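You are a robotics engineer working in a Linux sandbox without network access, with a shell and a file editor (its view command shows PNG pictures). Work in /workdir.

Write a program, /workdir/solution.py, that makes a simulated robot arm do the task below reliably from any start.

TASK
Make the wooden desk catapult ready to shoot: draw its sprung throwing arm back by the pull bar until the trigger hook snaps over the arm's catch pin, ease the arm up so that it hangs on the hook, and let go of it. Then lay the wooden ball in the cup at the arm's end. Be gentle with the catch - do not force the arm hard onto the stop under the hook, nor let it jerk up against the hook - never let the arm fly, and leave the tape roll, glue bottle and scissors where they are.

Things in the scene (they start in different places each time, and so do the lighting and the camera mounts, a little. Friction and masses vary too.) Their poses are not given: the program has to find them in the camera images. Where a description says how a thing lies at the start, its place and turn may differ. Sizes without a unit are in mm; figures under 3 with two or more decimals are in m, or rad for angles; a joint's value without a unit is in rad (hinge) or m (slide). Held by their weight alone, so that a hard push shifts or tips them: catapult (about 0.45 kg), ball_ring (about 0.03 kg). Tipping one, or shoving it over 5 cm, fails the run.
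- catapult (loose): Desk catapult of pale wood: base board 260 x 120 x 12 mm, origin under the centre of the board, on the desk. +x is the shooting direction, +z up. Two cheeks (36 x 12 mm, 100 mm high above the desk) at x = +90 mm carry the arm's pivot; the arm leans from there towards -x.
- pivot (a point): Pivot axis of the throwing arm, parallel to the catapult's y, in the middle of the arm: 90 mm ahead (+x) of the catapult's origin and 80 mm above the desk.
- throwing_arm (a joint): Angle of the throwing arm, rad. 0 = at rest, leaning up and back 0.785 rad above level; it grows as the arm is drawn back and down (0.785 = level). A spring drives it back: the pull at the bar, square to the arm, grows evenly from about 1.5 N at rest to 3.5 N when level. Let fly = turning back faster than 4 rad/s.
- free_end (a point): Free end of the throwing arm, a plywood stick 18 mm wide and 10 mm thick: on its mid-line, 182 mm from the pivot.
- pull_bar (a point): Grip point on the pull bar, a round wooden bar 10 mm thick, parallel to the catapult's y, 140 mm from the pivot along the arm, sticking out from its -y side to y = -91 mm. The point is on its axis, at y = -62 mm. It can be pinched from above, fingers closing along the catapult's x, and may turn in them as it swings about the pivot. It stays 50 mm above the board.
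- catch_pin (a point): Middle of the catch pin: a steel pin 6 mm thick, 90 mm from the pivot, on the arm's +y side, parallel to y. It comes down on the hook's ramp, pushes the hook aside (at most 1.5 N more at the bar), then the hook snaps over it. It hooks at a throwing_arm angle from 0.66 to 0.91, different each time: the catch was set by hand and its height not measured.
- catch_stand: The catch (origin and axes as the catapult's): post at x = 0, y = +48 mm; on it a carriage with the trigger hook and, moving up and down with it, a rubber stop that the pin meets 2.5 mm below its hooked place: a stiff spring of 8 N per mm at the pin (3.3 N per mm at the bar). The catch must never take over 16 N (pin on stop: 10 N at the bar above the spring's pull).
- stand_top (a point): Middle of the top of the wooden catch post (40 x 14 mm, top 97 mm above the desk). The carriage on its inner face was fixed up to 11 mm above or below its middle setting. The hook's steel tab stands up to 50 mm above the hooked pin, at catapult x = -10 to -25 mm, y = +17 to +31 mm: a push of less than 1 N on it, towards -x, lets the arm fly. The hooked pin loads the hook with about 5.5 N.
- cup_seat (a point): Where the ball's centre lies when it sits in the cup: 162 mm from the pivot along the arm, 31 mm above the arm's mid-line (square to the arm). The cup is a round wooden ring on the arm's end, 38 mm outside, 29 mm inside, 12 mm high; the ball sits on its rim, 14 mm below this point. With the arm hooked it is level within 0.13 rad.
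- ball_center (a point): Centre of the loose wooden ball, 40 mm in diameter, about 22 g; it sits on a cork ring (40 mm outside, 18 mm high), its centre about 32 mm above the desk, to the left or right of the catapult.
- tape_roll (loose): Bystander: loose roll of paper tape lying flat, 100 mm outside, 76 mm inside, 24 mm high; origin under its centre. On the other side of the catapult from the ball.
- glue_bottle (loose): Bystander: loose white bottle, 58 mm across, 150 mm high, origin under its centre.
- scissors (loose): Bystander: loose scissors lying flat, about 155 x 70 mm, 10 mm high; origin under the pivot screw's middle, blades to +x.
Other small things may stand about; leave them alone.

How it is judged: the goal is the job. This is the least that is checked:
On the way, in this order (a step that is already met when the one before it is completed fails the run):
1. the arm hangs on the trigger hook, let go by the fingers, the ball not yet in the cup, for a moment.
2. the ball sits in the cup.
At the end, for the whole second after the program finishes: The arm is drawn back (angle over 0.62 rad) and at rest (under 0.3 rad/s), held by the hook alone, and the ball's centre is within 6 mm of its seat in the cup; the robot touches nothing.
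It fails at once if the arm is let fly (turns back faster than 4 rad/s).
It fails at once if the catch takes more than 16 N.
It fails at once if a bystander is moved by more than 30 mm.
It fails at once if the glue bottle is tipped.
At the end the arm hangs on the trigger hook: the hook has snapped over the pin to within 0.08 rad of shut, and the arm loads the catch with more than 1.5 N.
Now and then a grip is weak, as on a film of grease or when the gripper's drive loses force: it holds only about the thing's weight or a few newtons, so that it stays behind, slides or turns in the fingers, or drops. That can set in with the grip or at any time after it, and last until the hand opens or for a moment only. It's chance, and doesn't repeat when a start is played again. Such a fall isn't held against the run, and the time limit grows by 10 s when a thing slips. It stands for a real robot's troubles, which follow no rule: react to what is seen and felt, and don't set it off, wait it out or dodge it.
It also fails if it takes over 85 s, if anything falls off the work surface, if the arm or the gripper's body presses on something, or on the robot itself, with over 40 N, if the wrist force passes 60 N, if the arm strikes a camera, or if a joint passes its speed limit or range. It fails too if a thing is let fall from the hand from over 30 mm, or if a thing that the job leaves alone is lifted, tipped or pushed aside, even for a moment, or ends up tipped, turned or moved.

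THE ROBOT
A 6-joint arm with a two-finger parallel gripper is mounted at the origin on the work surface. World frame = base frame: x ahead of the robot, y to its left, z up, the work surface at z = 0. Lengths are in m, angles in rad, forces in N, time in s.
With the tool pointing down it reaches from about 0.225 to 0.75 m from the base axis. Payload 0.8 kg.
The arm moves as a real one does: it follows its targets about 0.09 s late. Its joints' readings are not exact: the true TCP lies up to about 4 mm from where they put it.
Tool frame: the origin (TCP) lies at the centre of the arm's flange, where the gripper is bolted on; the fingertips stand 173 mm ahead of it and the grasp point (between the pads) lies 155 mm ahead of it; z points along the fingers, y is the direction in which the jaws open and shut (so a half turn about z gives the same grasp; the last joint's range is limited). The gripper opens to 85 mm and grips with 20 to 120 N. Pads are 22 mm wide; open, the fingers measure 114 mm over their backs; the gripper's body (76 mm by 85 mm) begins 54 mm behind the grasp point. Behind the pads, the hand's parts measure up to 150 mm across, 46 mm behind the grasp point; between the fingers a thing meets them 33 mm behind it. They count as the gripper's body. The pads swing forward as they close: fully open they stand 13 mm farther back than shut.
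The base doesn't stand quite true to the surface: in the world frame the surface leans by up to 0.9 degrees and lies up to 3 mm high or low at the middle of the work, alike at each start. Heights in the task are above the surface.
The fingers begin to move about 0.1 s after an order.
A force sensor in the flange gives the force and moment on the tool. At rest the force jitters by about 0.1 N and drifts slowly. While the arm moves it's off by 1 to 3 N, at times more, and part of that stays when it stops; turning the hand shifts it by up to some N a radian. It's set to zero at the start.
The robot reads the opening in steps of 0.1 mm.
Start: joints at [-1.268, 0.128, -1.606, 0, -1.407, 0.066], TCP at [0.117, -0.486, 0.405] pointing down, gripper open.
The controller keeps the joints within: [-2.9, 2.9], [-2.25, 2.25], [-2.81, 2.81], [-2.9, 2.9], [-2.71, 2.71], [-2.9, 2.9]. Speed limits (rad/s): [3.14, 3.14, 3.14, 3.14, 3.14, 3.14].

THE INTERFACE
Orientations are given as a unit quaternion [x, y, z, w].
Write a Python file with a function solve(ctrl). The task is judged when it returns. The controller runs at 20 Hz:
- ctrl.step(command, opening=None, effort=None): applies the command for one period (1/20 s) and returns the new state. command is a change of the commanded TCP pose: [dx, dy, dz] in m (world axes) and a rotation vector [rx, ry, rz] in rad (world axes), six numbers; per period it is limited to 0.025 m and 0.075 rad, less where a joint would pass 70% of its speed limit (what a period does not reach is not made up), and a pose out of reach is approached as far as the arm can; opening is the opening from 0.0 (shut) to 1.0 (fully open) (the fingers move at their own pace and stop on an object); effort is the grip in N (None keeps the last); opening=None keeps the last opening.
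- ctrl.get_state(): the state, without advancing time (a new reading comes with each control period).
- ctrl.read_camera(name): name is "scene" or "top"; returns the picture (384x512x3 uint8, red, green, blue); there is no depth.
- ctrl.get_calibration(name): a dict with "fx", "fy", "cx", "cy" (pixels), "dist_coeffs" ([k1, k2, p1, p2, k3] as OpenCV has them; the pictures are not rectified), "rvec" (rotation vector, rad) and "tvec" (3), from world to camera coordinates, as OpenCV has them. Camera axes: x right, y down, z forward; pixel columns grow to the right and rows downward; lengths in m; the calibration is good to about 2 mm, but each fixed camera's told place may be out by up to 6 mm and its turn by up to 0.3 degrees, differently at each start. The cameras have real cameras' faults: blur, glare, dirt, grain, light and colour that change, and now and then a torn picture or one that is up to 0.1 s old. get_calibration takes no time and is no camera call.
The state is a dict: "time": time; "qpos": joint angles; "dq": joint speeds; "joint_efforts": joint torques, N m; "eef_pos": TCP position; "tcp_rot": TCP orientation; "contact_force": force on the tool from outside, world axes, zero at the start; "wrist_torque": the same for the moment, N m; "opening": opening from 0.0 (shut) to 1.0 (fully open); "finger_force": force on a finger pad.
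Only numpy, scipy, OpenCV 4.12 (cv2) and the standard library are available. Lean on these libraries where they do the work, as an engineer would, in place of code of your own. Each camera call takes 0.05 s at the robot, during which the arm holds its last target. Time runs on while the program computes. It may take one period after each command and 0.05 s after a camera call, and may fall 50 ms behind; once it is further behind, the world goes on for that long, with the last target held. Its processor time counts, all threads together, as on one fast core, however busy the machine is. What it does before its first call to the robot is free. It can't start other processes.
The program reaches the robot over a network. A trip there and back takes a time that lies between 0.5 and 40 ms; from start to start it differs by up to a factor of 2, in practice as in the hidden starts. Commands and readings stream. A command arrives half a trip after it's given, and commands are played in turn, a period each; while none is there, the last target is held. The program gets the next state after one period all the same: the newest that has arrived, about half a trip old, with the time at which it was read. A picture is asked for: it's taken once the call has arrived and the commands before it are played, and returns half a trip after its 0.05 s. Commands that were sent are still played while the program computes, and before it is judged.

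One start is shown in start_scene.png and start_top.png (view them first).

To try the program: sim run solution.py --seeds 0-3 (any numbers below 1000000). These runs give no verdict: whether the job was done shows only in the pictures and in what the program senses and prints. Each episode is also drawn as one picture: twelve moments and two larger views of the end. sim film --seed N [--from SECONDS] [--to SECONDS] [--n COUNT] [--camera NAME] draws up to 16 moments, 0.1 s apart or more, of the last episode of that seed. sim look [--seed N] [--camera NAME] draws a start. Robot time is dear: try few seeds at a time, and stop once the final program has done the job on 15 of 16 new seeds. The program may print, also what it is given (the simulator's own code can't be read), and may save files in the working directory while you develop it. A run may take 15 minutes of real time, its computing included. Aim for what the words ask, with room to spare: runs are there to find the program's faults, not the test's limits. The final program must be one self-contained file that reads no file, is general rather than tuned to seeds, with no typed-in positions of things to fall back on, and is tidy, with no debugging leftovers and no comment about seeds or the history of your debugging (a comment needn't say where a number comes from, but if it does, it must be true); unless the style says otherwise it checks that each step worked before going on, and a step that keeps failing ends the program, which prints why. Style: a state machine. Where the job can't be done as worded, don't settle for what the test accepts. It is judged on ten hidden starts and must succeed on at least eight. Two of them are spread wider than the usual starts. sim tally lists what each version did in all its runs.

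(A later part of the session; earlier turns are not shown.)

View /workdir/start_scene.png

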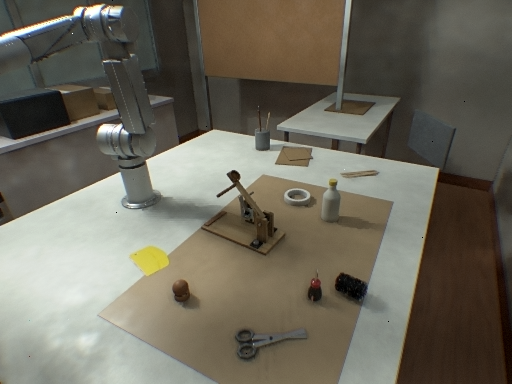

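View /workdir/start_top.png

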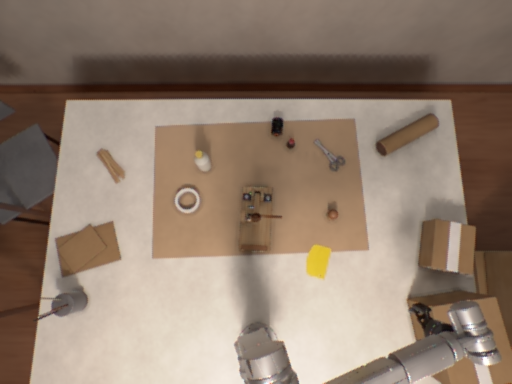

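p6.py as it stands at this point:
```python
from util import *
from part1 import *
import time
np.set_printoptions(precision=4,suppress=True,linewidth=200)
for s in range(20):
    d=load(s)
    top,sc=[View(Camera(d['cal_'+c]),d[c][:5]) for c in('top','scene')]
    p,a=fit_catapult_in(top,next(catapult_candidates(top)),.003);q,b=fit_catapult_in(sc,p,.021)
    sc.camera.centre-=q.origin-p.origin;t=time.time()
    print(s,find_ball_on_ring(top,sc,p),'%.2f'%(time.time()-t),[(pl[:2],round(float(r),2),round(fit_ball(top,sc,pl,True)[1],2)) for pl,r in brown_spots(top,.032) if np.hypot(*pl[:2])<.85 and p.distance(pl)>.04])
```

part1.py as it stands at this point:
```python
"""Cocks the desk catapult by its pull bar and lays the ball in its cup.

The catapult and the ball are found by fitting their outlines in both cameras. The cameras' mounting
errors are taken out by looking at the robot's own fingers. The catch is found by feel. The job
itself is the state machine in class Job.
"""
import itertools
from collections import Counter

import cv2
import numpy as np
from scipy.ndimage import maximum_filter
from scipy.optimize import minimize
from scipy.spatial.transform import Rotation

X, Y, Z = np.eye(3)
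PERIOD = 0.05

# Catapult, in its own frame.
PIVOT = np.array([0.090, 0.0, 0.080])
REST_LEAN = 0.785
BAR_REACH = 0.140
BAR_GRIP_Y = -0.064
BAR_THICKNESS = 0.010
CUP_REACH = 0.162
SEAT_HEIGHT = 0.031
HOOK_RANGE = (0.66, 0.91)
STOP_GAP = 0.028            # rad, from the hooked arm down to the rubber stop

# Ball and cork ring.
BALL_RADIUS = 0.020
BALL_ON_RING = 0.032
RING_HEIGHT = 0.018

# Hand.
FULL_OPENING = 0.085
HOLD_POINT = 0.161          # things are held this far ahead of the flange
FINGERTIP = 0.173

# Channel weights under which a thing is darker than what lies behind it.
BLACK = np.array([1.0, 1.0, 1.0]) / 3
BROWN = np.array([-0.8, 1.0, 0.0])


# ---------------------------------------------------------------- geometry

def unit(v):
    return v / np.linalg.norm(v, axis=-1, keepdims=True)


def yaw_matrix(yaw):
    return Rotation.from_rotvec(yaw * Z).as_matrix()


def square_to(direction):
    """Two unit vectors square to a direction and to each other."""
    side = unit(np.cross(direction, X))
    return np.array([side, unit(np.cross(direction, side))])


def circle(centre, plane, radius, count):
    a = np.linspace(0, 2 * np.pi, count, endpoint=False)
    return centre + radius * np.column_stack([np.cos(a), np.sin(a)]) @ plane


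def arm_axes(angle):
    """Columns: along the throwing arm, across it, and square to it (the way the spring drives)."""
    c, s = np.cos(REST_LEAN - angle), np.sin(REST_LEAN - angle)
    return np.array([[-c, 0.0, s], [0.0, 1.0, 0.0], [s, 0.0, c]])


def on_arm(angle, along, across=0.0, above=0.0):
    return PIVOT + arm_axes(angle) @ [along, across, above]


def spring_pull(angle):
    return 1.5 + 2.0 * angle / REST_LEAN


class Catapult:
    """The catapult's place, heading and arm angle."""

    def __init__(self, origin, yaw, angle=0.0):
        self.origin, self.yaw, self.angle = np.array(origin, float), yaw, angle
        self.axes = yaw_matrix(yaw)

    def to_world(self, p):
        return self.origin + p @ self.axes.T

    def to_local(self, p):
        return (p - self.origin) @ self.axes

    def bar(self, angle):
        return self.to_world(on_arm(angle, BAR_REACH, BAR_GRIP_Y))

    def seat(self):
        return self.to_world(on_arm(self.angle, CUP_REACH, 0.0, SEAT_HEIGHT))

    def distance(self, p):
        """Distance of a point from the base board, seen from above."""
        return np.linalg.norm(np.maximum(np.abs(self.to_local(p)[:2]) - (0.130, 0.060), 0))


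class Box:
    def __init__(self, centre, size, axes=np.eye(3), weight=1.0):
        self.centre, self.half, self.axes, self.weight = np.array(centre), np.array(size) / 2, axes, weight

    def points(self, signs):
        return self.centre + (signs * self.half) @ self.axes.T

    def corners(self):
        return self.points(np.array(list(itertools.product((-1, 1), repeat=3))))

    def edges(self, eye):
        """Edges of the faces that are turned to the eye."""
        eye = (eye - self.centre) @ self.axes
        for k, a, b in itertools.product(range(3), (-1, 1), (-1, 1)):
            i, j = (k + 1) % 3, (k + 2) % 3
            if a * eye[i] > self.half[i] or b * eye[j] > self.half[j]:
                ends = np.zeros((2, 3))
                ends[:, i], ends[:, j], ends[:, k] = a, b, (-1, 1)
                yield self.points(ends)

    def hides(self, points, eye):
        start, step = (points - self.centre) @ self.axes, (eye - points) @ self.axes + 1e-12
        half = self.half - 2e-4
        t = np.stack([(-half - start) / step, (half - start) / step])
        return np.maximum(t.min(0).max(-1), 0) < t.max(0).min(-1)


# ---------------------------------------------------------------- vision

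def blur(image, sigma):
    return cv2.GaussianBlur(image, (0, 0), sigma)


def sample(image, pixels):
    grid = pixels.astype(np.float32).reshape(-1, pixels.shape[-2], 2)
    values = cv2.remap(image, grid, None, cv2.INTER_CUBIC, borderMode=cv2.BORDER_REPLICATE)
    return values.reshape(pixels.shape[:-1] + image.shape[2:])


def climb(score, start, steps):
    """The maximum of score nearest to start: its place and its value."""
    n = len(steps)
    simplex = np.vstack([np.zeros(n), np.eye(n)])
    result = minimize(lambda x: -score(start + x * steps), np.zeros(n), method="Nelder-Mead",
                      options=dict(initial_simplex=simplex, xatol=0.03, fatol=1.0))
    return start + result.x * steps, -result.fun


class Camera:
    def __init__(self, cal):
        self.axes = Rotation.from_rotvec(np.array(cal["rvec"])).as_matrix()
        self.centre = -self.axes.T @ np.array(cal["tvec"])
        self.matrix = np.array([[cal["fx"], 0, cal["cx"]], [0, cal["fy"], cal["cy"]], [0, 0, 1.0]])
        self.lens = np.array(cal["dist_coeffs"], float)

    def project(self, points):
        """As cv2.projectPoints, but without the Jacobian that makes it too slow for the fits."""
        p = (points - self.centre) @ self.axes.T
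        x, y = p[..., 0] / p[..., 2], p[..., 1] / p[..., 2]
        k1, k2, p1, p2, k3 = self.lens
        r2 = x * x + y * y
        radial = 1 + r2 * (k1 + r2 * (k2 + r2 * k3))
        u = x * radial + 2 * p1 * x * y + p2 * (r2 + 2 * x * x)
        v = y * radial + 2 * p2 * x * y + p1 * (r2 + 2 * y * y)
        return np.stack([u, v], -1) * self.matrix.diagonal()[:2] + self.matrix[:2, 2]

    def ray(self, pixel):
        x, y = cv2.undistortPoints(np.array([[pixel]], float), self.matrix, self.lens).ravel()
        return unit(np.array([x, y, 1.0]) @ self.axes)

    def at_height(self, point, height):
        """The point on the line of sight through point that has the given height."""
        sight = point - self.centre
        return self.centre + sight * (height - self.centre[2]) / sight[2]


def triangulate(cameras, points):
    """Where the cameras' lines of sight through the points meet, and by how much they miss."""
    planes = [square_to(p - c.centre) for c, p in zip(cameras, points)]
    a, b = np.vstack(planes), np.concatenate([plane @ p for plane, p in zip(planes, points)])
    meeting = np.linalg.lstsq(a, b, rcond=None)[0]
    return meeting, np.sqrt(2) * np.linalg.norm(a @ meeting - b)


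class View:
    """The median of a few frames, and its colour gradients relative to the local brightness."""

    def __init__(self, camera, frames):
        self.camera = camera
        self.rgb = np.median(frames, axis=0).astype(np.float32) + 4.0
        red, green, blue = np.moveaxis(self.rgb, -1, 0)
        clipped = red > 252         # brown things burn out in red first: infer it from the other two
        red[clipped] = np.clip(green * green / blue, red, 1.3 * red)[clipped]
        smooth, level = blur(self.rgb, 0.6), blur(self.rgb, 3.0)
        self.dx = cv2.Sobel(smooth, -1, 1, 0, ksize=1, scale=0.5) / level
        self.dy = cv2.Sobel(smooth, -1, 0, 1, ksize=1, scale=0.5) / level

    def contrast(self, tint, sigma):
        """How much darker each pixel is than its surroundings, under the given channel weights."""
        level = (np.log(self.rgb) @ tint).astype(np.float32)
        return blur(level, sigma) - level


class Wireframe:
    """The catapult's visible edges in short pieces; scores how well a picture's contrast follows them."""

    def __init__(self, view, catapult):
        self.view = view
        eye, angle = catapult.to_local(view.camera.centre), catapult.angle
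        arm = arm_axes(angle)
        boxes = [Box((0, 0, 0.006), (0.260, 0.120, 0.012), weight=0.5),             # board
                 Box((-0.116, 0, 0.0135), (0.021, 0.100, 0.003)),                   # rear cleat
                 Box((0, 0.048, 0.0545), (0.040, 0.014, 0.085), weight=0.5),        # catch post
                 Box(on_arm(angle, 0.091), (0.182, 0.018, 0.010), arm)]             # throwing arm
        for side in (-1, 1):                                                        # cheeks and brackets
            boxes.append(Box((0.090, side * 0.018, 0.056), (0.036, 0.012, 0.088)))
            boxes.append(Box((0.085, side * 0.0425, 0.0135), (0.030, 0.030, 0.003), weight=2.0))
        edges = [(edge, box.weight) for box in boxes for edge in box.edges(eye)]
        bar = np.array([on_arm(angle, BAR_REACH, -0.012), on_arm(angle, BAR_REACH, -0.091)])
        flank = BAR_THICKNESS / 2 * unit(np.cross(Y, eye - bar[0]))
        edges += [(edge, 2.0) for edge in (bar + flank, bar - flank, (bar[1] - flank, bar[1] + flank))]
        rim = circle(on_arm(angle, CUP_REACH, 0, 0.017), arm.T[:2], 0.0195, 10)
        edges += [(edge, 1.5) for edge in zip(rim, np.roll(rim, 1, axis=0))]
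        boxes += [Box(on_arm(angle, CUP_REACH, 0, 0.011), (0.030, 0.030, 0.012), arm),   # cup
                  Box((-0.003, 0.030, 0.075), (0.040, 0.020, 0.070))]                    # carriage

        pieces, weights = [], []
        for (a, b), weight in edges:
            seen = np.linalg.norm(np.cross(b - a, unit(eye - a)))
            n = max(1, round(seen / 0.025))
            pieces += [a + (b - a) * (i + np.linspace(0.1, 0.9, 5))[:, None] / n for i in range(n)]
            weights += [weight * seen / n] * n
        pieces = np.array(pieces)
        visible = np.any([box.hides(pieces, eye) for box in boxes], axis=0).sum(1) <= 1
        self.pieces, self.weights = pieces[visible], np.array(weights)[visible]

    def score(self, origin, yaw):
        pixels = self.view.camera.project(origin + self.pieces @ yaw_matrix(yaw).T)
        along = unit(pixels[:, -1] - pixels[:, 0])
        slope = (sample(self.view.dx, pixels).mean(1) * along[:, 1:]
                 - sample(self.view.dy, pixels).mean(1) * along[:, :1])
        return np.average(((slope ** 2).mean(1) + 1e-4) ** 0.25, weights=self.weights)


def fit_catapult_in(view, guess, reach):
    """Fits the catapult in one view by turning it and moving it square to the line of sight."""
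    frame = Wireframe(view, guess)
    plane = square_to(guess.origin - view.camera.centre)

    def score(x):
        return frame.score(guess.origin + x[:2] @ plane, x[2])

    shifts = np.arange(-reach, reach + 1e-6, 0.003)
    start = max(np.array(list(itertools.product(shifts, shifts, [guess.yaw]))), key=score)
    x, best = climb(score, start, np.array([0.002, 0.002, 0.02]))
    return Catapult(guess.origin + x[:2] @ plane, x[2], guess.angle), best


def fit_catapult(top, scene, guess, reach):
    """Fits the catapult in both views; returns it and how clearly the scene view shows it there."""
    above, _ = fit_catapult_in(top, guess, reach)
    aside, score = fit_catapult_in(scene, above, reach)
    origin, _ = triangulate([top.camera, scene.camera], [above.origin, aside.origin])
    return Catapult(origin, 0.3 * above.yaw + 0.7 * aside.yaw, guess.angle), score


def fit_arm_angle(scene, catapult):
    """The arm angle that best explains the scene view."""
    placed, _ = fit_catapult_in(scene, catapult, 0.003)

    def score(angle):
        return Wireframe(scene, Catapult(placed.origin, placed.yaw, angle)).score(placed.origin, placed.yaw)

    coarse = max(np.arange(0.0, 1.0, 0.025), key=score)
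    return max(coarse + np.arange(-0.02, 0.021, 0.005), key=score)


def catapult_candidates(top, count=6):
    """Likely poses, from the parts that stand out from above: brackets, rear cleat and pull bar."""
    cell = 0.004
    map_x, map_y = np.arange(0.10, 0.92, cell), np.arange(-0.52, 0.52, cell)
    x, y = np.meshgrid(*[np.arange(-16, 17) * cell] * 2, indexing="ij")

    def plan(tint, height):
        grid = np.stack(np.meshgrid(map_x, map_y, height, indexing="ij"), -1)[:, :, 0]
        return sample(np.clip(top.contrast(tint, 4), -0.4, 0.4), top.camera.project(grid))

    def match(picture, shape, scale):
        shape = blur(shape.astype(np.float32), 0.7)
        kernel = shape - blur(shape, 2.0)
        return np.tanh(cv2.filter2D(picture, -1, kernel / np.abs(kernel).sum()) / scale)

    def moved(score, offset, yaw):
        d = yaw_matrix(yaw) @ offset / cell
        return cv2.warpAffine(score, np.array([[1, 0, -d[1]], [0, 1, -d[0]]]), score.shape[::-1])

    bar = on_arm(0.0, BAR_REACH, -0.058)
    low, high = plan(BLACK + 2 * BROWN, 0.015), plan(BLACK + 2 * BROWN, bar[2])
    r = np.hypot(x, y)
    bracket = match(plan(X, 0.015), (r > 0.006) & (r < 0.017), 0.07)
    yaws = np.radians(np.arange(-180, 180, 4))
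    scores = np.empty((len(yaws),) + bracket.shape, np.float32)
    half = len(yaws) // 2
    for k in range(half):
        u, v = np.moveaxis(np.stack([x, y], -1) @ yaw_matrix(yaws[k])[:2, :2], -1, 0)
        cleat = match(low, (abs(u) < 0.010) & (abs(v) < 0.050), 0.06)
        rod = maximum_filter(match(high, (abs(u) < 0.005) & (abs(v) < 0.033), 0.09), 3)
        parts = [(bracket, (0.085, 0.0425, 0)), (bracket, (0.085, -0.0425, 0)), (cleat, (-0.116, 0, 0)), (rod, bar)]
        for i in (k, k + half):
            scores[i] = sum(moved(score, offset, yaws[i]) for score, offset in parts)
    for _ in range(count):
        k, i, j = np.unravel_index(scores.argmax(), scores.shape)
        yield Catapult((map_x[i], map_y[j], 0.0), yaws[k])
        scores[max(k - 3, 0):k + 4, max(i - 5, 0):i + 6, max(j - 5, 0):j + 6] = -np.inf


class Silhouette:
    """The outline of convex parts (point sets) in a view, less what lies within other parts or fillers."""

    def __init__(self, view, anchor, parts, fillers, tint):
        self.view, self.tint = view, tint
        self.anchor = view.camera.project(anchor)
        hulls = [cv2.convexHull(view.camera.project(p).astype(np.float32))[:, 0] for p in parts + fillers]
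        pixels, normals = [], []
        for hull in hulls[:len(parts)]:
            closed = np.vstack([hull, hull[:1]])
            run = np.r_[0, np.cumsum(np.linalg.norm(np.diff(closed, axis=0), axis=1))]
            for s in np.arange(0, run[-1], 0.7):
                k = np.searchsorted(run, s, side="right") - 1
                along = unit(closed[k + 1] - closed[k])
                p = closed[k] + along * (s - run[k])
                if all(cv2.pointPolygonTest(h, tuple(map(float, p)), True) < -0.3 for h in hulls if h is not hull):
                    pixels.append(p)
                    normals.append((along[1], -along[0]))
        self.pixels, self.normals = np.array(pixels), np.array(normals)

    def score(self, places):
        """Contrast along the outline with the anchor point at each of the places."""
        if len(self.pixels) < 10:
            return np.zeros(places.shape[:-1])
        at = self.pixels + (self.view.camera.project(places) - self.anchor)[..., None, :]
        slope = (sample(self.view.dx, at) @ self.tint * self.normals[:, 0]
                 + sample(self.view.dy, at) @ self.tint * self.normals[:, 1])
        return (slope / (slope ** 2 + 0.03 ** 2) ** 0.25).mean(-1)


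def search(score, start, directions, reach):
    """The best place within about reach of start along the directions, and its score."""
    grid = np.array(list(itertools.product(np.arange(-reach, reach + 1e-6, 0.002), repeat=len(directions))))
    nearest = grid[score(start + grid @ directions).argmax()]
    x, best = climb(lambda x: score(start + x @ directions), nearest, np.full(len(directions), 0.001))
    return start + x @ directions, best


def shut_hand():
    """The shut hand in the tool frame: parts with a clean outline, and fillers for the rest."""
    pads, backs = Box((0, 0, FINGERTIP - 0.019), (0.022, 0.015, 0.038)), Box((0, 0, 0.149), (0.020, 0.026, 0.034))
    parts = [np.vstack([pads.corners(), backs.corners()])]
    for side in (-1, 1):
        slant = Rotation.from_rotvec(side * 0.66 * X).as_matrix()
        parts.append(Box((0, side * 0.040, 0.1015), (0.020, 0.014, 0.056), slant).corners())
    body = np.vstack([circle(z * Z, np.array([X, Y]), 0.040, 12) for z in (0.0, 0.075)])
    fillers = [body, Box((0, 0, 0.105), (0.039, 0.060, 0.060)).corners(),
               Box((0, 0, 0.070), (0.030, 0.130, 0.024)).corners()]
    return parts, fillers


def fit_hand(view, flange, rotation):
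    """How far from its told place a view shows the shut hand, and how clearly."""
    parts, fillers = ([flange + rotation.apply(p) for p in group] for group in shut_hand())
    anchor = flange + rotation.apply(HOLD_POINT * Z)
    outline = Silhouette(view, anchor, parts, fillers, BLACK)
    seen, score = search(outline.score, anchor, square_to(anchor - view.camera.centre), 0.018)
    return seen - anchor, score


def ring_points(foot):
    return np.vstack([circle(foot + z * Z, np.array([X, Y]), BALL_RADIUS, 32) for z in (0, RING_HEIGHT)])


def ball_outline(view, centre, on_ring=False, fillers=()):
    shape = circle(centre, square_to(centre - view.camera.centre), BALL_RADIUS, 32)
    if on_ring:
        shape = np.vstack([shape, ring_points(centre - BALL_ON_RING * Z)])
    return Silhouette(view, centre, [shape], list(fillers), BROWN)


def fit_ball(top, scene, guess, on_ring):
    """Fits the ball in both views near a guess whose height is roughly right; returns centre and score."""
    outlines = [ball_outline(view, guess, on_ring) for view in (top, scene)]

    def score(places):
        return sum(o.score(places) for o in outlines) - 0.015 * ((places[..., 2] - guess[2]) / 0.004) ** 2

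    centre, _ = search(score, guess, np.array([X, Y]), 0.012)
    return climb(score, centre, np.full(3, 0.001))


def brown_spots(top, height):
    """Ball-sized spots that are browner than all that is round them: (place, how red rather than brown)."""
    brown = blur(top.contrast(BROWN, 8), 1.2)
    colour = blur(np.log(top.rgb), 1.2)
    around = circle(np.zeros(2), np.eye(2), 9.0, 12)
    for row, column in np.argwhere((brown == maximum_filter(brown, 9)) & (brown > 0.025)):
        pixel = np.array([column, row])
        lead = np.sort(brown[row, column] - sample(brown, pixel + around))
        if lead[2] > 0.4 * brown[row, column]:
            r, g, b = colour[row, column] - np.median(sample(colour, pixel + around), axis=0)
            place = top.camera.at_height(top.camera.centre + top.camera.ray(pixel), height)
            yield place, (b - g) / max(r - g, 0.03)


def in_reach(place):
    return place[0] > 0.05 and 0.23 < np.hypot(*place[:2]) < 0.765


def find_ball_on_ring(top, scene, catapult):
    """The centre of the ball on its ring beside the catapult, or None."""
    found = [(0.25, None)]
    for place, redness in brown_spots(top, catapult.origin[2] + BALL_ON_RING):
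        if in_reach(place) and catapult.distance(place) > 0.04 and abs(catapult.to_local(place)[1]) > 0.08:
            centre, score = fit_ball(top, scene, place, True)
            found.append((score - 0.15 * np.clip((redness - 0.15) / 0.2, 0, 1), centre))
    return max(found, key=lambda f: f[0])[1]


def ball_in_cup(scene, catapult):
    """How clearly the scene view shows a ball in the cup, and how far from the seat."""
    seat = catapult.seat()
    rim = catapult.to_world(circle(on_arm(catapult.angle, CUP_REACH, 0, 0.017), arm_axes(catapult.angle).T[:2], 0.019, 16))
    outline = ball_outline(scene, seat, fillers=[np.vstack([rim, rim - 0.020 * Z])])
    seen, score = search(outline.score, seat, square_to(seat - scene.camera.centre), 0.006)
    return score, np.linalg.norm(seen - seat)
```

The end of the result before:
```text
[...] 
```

```bash
cd /workdir; python3 - <<'E'
s=open('part1.py').read()
a=s.index('def brown_spots');b=s.index('def ball_in_cup')
s=s[:a]+'''def brown_spots(top, height, possible, count=5):
    """The ball-sized spots at possible places that are most clearly browner than all round them.

    Returns (place, penalty) pairs; the penalty marks down a spot that is red rather than brown.
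    """
    colour = blur(np.log(top.rgb), 2.0)
    brown = (colour @ -BROWN).astype(np.float32)
    around = circle(np.zeros(2), np.eye(2), 10.0, 12)
    peaks = brown - blur(brown, 3.5)
    spots = []
    for row, column in np.argwhere((peaks == maximum_filter(peaks, 11)) & (peaks > 0.012)):
        pixel = np.array([column, row])
        place = top.camera.at_height(top.camera.centre + top.camera.ray(pixel), height)
        if place[0] > 0.05 and 0.23 < np.hypot(*place[:2]) < 0.765 and possible(place):
            lead = np.sort(brown[row, column] - sample(brown, pixel + around))[2]
            r, g, b = colour[row, column] - np.median(sample(colour, pixel + around), axis=0)
            spots.append((lead, place, 0.15 * np.clip(((b - g) / max(r - g, 0.03) - 0.15) / 0.2, 0, 1)))
    return [spot[1:] for spot in sorted(spots, key=lambda spot: -spot[0])[:count] if spot[0] > 0.015]


def find_ball_on_ring(top, scene, catapult):
    """The centre of the ball on its ring beside the catapult, or None."""
    def beside(place):
        return catapult.distance(place) > 0.04 and abs(catapult.to_local(place)[1]) > 0.08

    found = [(0.27, None)]
    for place, penalty in brown_spots(top, catapult.origin[2] + BALL_ON_RING, beside):
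        centre, score = fit_ball(top, scene, place, True)
        found.append((score - penalty, centre))
    return max(found, key=lambda f: f[0])[1]


'''+s[b:]
open('part1.py','w').write(s)
s=open('p6.py').read()
s=s[:s.index('[(pl[:2]')]+"' '.join('%s %.2f %.2f |'%(pl[:2].round(2),r,fit_ball(top,sc,pl,True)[1]) for pl,r in brown_spots(top,.032,lambda q:p.distance(q)>.04)))\n"
open('p6.py','w').write(s)
E
python3 p6.py
```

```text
0 None 0.18 [ 0.08 -0.7 ] 0.00 0.17 | [ 0.05 -0.76] 0.15 0.13 | [ 0.11 -0.6 ] 0.00 0.16 | [ 0.6  -0.29] 0.00 0.15 | [ 0.18 -0.71] 0.00 0.15 |
1 [0.4831 0.2391 0.0324] 0.17 [0.48 0.23] 0.00 0.45 | [ 0.1  -0.59] 0.00 0.16 | [ 0.08 -0.69] 0.15 0.14 | [ 0.45 -0.24] 0.15 0.18 | [ 0.45 -0.32] 0.00 0.13 |
2 [0.518  0.2638 0.0319] 0.19 [ 0.08 -0.72] 0.15 0.14 | [ 0.11 -0.6 ] 0.00 0.17 | [ 0.09 -0.62] 0.00 0.18 | [0.53 0.26] 0.00 0.49 | [ 0.16 -0.6 ] 0.15 0.16 |
3 [ 0.5385 -0.3603  0.0343] 0.19 [ 0.07 -0.7 ] 0.00 0.18 | [ 0.09 -0.65] 0.00 0.24 | [ 0.55 -0.37] 0.00 0.53 | [ 0.14 -0.61] 0.00 0.20 | [0.49 0.3 ] 0.15 0.30 |
4 [ 0.5471 -0.3     0.0323] 0.18 [ 0.07 -0.68] 0.00 0.15 | [ 0.08 -0.64] 0.00 0.27 | [ 0.56 -0.31] 0.00 0.54 | [ 0.15 -0.6 ] 0.00 0.18 | [ 0.1  -0.59] 0.00 0.14 |
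5 [ 0.5442 -0.2597  0.0325] 0.18 [ 0.15 -0.6 ] 0.00 0.18 | [ 0.55 -0.27] 0.00 0.59 | [0.53 0.27] 0.15 0.14 | [0.48 0.34] 0.15 0.24 | [ 0.11 -0.6 ] 0.00 0.11 |
6 [0.5182 0.2854 0.0323] 0.20 [ 0.07 -0.61] 0.00 0.22 | [ 0.06 -0.69] 0.15 0.18 | [ 0.1 -0.6] 0.00 0.22 | [0.52 0.3 ] 0.00 0.52 | [ 0.54 -0.35] 0.15 0.26 |
7 [ 0.5965 -0.315   0.0337] 0.18 [ 0.07 -0.71] 0.15 0.16 | [ 0.59 -0.3 ] 0.00 0.59 | [ 0.11 -0.61] 0.00 0.15 | [0.48 0.27] 0.15 0.23 | [ 0.15 -0.61] 0.00 0.19 |
8 [ 0.4871 -0.2911  0.0335] 0.18 [ 0.06 -0.71] 0.00 0.19 | [ 0.5  -0.28] 0.00 0.49 | [0.41 0.33] 0.00 0.27 | [ 0.16 -0.75] 0.00 0.15 | [ 0.08 -0.62] 0.00 0.13 |
9 [0.4762 0.3489 0.0321] 0.20 [0.48 0.33] 0.00 0.53 | [ 0.11 -0.6 ] 0.15 0.17 | [ 0.06 -0.75] 0.15 0.12 | [ 0.07 -0.7 ] 0.15 0.15 | [0.27 0.7 ] 0.00 0.13 |
10 [0.5165 0.3068 0.0314] 0.16 [ 0.07 -0.68] 0.11 0.17 | [ 0.1 -0.6] 0.15 0.24 | [0.53 0.3 ] 0.00 0.51 | [ 0.14 -0.6 ] 0.03 0.18 | [ 0.46 -0.28] 0.15 0.21 |
11 [ 0.5835 -0.282   0.0324] 0.17 [ 0.58 -0.29] 0.00 0.57 | [ 0.27 -0.7 ] 0.15 0.08 | [ 0.1 -0.6] 0.00 0.14 | [ 0.15 -0.59] 0.00 0.12 | [0.54 0.29] 0.15 0.20 |
12 [0.5966 0.3137 0.0302] 0.18 [0.59 0.3 ] 0.00 0.43 | [ 0.1 -0.6] 0.00 0.14 | [ 0.15 -0.6 ] 0.00 0.17 | [ 0.07 -0.7 ] 0.15 0.13 | [ 0.43 -0.23] 0.00 0.20 |
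13 [ 0.5717 -0.2335  0.0342] 0.18 [ 0.56 -0.24] 0.00 0.56 | [ 0.15 -0.59] 0.00 0.16 | [ 0.07 -0.69] 0.15 0.14 | [ 0.07 -0.61] 0.00 0.12 | [ 0.1  -0.59] 0.00 0.16 |
14 [ 0.5573 -0.3202  0.033 ] 0.27 [ 0.1 -0.6] 0.00 0.18 | [ 0.57 -0.33] 0.00 0.58 | [ 0.14 -0.6 ] 0.15 0.18 | [0.51 0.3 ] 0.15 0.14 | [ 0.17 -0.71] 0.00 0.13 |
15 [ 0.4844 -0.314   0.0337] 0.18 [ 0.1 -0.6] 0.13 0.20 | [ 0.49 -0.32] 0.00 0.54 | [ 0.13 -0.58] 0.15 0.18 | [0.51 0.25] 0.15 0.06 | [0.46 0.31] 0.15 0.19 |
16 [ 0.4488 -0.2604  0.0337] 0.19 [ 0.1 -0.6] 0.00 0.14 | [ 0.15 -0.6 ] 0.12 0.17 | [ 0.46 -0.27] 0.00 0.43 | [ 0.08 -0.67] 0.00 0.20 | [0.52 0.29] 0.15 0.09 |
17 [ 0.4558 -0.3163  0.0324] 0.18 [ 0.46 -0.3 ] 0.00 0.51 | [ 0.06 -0.7 ] 0.15 0.22 | [ 0.09 -0.6 ] 0.00 0.13 | [ 0.26 -0.67] 0.00 0.11 | [ 0.64 -0.3 ] 0.15 0.13 |
18 [0.5177 0.294  0.0308] 0.18 [0.51 0.28] 0.00 0.50 | [ 0.1  -0.59] 0.00 0.16 | [ 0.15 -0.58] 0.00 0.17 | [ 0.07 -0.69] 0.15 0.14 | [ 0.05 -0.74] 0.15 0.12 |
19 [ 0.5903 -0.2906  0.0337] 0.18 [ 0.59 -0.28] 0.00 0.58 | [ 0.08 -0.68] 0.15 0.15 | [ 0.1  -0.59] 0.00 0.15 | [0.46 0.3 ] 0.15 0.22 | [ 0.05 -0.74] 0.15 0.13 |
```

```bash
cd /workdir; python3 - <<'E'
s=open('part1.py').read()
a=s.index('def brown_spots');b=s.index('def find_ball_on_ring')
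s=s[:a]+'''def brown_spots(top, height, possible, count=6):
    """The clearest round, brown, ball-sized spots at possible places within the arm's reach.

    Returns (place, penalty) pairs; the penalty marks down a spot that is red rather than brown.
    """
    camera = top.camera
    radius = camera.matrix[0, 0] * BALL_RADIUS / (camera.centre[2] - height)
    directions = circle(np.zeros(2), np.eye(2), 1.0, 16)
    dx, dy = top.dx @ BROWN, top.dy @ BROWN
    roundness = sum(cv2.warpAffine(np.tanh((dx * n[0] + dy * n[1]) / 0.02), np.column_stack([np.eye(2), -radius * n]),
                                   dx.shape[::-1]) for n in directions) / len(directions)
    peaks = np.argwhere((roundness == maximum_filter(roundness, 9)) & (roundness > 0.2))
    colour = blur(np.log(top.rgb), 2.0)
    spots = []
    for row, column in sorted(peaks, key=lambda peak: -roundness[tuple(peak)]):
        pixel = np.array([column, row])
        place = camera.at_height(camera.centre + camera.ray(pixel), height)
        if place[0] > 0.05 and 0.23 < np.hypot(*place[:2]) < 0.765 and possible(place):
            r, g, b = colour[row, column] - np.median(sample(colour, pixel + 2 * radius * directions), axis=0)
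            spots.append((place, 0.15 * np.clip(((b - g) / max(r - g, 0.03) - 0.15) / 0.2, 0, 1)))
            if len(spots) == count:
                break
    return spots


'''+s[b:]
s=s.replace('''        return catapult.distance(place) > 0.04 and abs(catapult.to_local(place)[1]) > 0.08''','''        return 0.04 < catapult.distance(place) < 0.50 and abs(catapult.to_local(place)[1]) > 0.08''')
s=s.replace("np.array([X, Y]), 0.012)","np.array([X, Y]), 0.014)")
open('part1.py','w').write(s)
E
python3 p6.py
```

```text
0 [0.5786 0.3505 0.0323] 0.31 [ 0.07 -0.69] 0.14 0.16 | [ 0.1  -0.61] 0.00 0.16 | [ 0.06 -0.75] 0.00 0.13 | [0.58 0.35] 0.00 0.41 | [ 0.16 -0.58] 0.00 0.14 | [ 0.17 -0.71] 0.00 0.15 |
1 [0.4831 0.2392 0.0321] 0.28 [0.48 0.24] 0.00 0.45 | [ 0.16 -0.57] 0.00 0.19 | [ 0.11 -0.58] 0.00 0.16 | [ 0.09 -0.68] 0.00 0.14 | [ 0.06 -0.57] 0.00 0.09 | [ 0.08 -0.65] 0.15 0.12 |
2 [0.5179 0.2639 0.0317] 0.27 [0.52 0.26] 0.00 0.50 | [ 0.08 -0.71] 0.15 0.14 | [ 0.1  -0.62] 0.00 0.17 | [0.54 0.26] 0.00 0.49 | [ 0.16 -0.58] 0.00 0.15 | [0.27 0.71] 0.00 0.09 |
3 [ 0.5385 -0.3602  0.034 ] 0.28 [ 0.53 -0.36] 0.00 0.55 | [ 0.07 -0.7 ] 0.00 0.18 | [ 0.09 -0.65] 0.00 0.24 | [ 0.15 -0.59] 0.00 0.19 | [ 0.26 -0.71] 0.00 0.14 | [ 0.15 -0.61] 0.00 0.20 |
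4 [ 0.547  -0.2999  0.0321] 0.26 [ 0.55 -0.3 ] 0.00 0.56 | [ 0.07 -0.69] 0.00 0.16 | [ 0.08 -0.63] 0.00 0.27 | [ 0.15 -0.6 ] 0.00 0.18 | [0.12 0.75] 0.00 0.21 | [ 0.63 -0.26] 0.15 0.17 |
5 [ 0.5443 -0.2597  0.0325] 0.26 [ 0.54 -0.26] 0.00 0.60 | [ 0.16 -0.59] 0.00 0.16 | [ 0.06 -0.62] 0.15 0.10 | [0.44 0.59] 0.00 0.24 | [ 0.11 -0.63] 0.15 0.14 | [ 0.28 -0.71] 0.00 0.11 |
6 [0.5181 0.2852 0.0325] 0.25 [0.52 0.28] 0.00 0.52 | [ 0.1  -0.59] 0.00 0.22 | [ 0.06 -0.7 ] 0.15 0.14 | [ 0.09 -0.61] 0.00 0.22 | [ 0.15 -0.58] 0.00 0.16 | [0.11 0.76] 0.00 0.19 |
7 [ 0.5964 -0.315   0.0336] 0.25 [ 0.59 -0.31] 0.00 0.58 | [ 0.08 -0.7 ] 0.15 0.16 | [ 0.16 -0.6 ] 0.00 0.19 | [ 0.16 -0.62] 0.15 0.13 | [0.12 0.75] 0.00 0.19 | [ 0.12 -0.6 ] 0.00 0.15 |
8 [ 0.4871 -0.2913  0.0337] 0.25 [ 0.06 -0.7 ] 0.00 0.19 | [ 0.49 -0.29] 0.00 0.48 | [ 0.09 -0.62] 0.00 0.13 | [ 0.05 -0.64] 0.00 0.14 | [0.44 0.58] 0.00 0.25 | [ 0.15 -0.59] 0.00 0.13 |
9 [0.4763 0.349  0.032 ] 0.25 [0.48 0.35] 0.00 0.54 | [ 0.16 -0.59] 0.00 0.18 | [ 0.1 -0.6] 0.15 0.17 | [ 0.07 -0.74] 0.00 0.12 | [0.34 0.55] 0.00 0.21 | [ 0.09 -0.66] 0.15 0.11 |
10 [0.5165 0.3069 0.0312] 0.26 [ 0.06 -0.68] 0.15 0.17 | [0.52 0.3 ] 0.00 0.51 | [ 0.15 -0.58] 0.00 0.18 | [ 0.15 -0.6 ] 0.00 0.18 | [ 0.1  -0.58] 0.00 0.25 | [ 0.09 -0.6 ] 0.15 0.24 |
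11 [ 0.5836 -0.2821  0.0327] 0.25 [ 0.58 -0.28] 0.00 0.58 | [ 0.09 -0.6 ] 0.04 0.13 | [ 0.15 -0.58] 0.00 0.12 | [ 0.28 -0.71] 0.00 0.08 | [0.63 0.27] 0.00 0.15 | [0.12 0.76] 0.00 0.22 |
12 [0.5965 0.3138 0.03  ] 0.27 [0.6  0.31] 0.00 0.43 | [ 0.16 -0.59] 0.00 0.17 | [ 0.07 -0.69] 0.15 0.13 | [ 0.05 -0.76] 0.00 0.12 | [ 0.15 -0.61] 0.00 0.16 | [ 0.13 -0.59] 0.15 0.17 |
13 [ 0.5716 -0.2334  0.0341] 0.25 [ 0.57 -0.24] 0.00 0.56 | [ 0.16 -0.58] 0.00 0.16 | [ 0.07 -0.69] 0.15 0.14 | [ 0.1 -0.6] 0.15 0.16 | [ 0.29 -0.71] 0.00 0.16 | [ 0.09 -0.73] 0.00 0.05 |
14 [ 0.5574 -0.3203  0.0328] 0.25 [ 0.56 -0.32] 0.00 0.59 | [ 0.09 -0.6 ] 0.00 0.18 | [ 0.15 -0.59] 0.00 0.18 | [ 0.1  -0.58] 0.00 0.14 | [ 0.06 -0.69] 0.15 0.16 | [ 0.09 -0.73] 0.00 0.05 |
15 [ 0.4845 -0.314   0.0337] 0.26 [ 0.48 -0.31] 0.00 0.55 | [ 0.14 -0.58] 0.15 0.18 | [ 0.08 -0.69] 0.15 0.18 | [ 0.06 -0.76] 0.15 0.11 | [ 0.16 -0.59] 0.00 0.17 | [ 0.11 -0.59] 0.00 0.21 |
16 [ 0.4488 -0.2604  0.0337] 0.26 [ 0.45 -0.26] 0.00 0.44 | [ 0.15 -0.59] 0.00 0.15 | [ 0.46 -0.29] 0.00 0.19 | [ 0.07 -0.69] 0.15 0.19 | [0.12 0.75] 0.00 0.12 | [ 0.17 -0.73] 0.00 0.13 |
17 [ 0.4559 -0.3164  0.0325] 0.26 [ 0.46 -0.31] 0.00 0.51 | [ 0.11 -0.6 ] 0.15 0.13 | [ 0.05 -0.7 ] 0.15 0.22 | [ 0.08 -0.61] 0.15 0.13 | [ 0.12 -0.6 ] 0.15 0.11 | [ 0.64 -0.31] 0.15 0.12 |
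18 [0.5176 0.294  0.0309] 0.29 [0.51 0.29] 0.00 0.50 | [ 0.16 -0.58] 0.00 0.17 | [ 0.11 -0.58] 0.00 0.16 | [ 0.07 -0.68] 0.15 0.15 | [ 0.05 -0.73] 0.00 0.12 | [ 0.13 -0.57] 0.15 0.11 |
19 [ 0.5904 -0.2907  0.034 ] 0.27 [ 0.59 -0.29] 0.00 0.57 | [ 0.07 -0.69] 0.15 0.15 | [ 0.16 -0.58] 0.00 0.15 | [ 0.09 -0.62] 0.15 0.23 | [ 0.14 -0.57] 0.15 0.18 | [ 0.1 -0.6] 0.15 0.23 |
```

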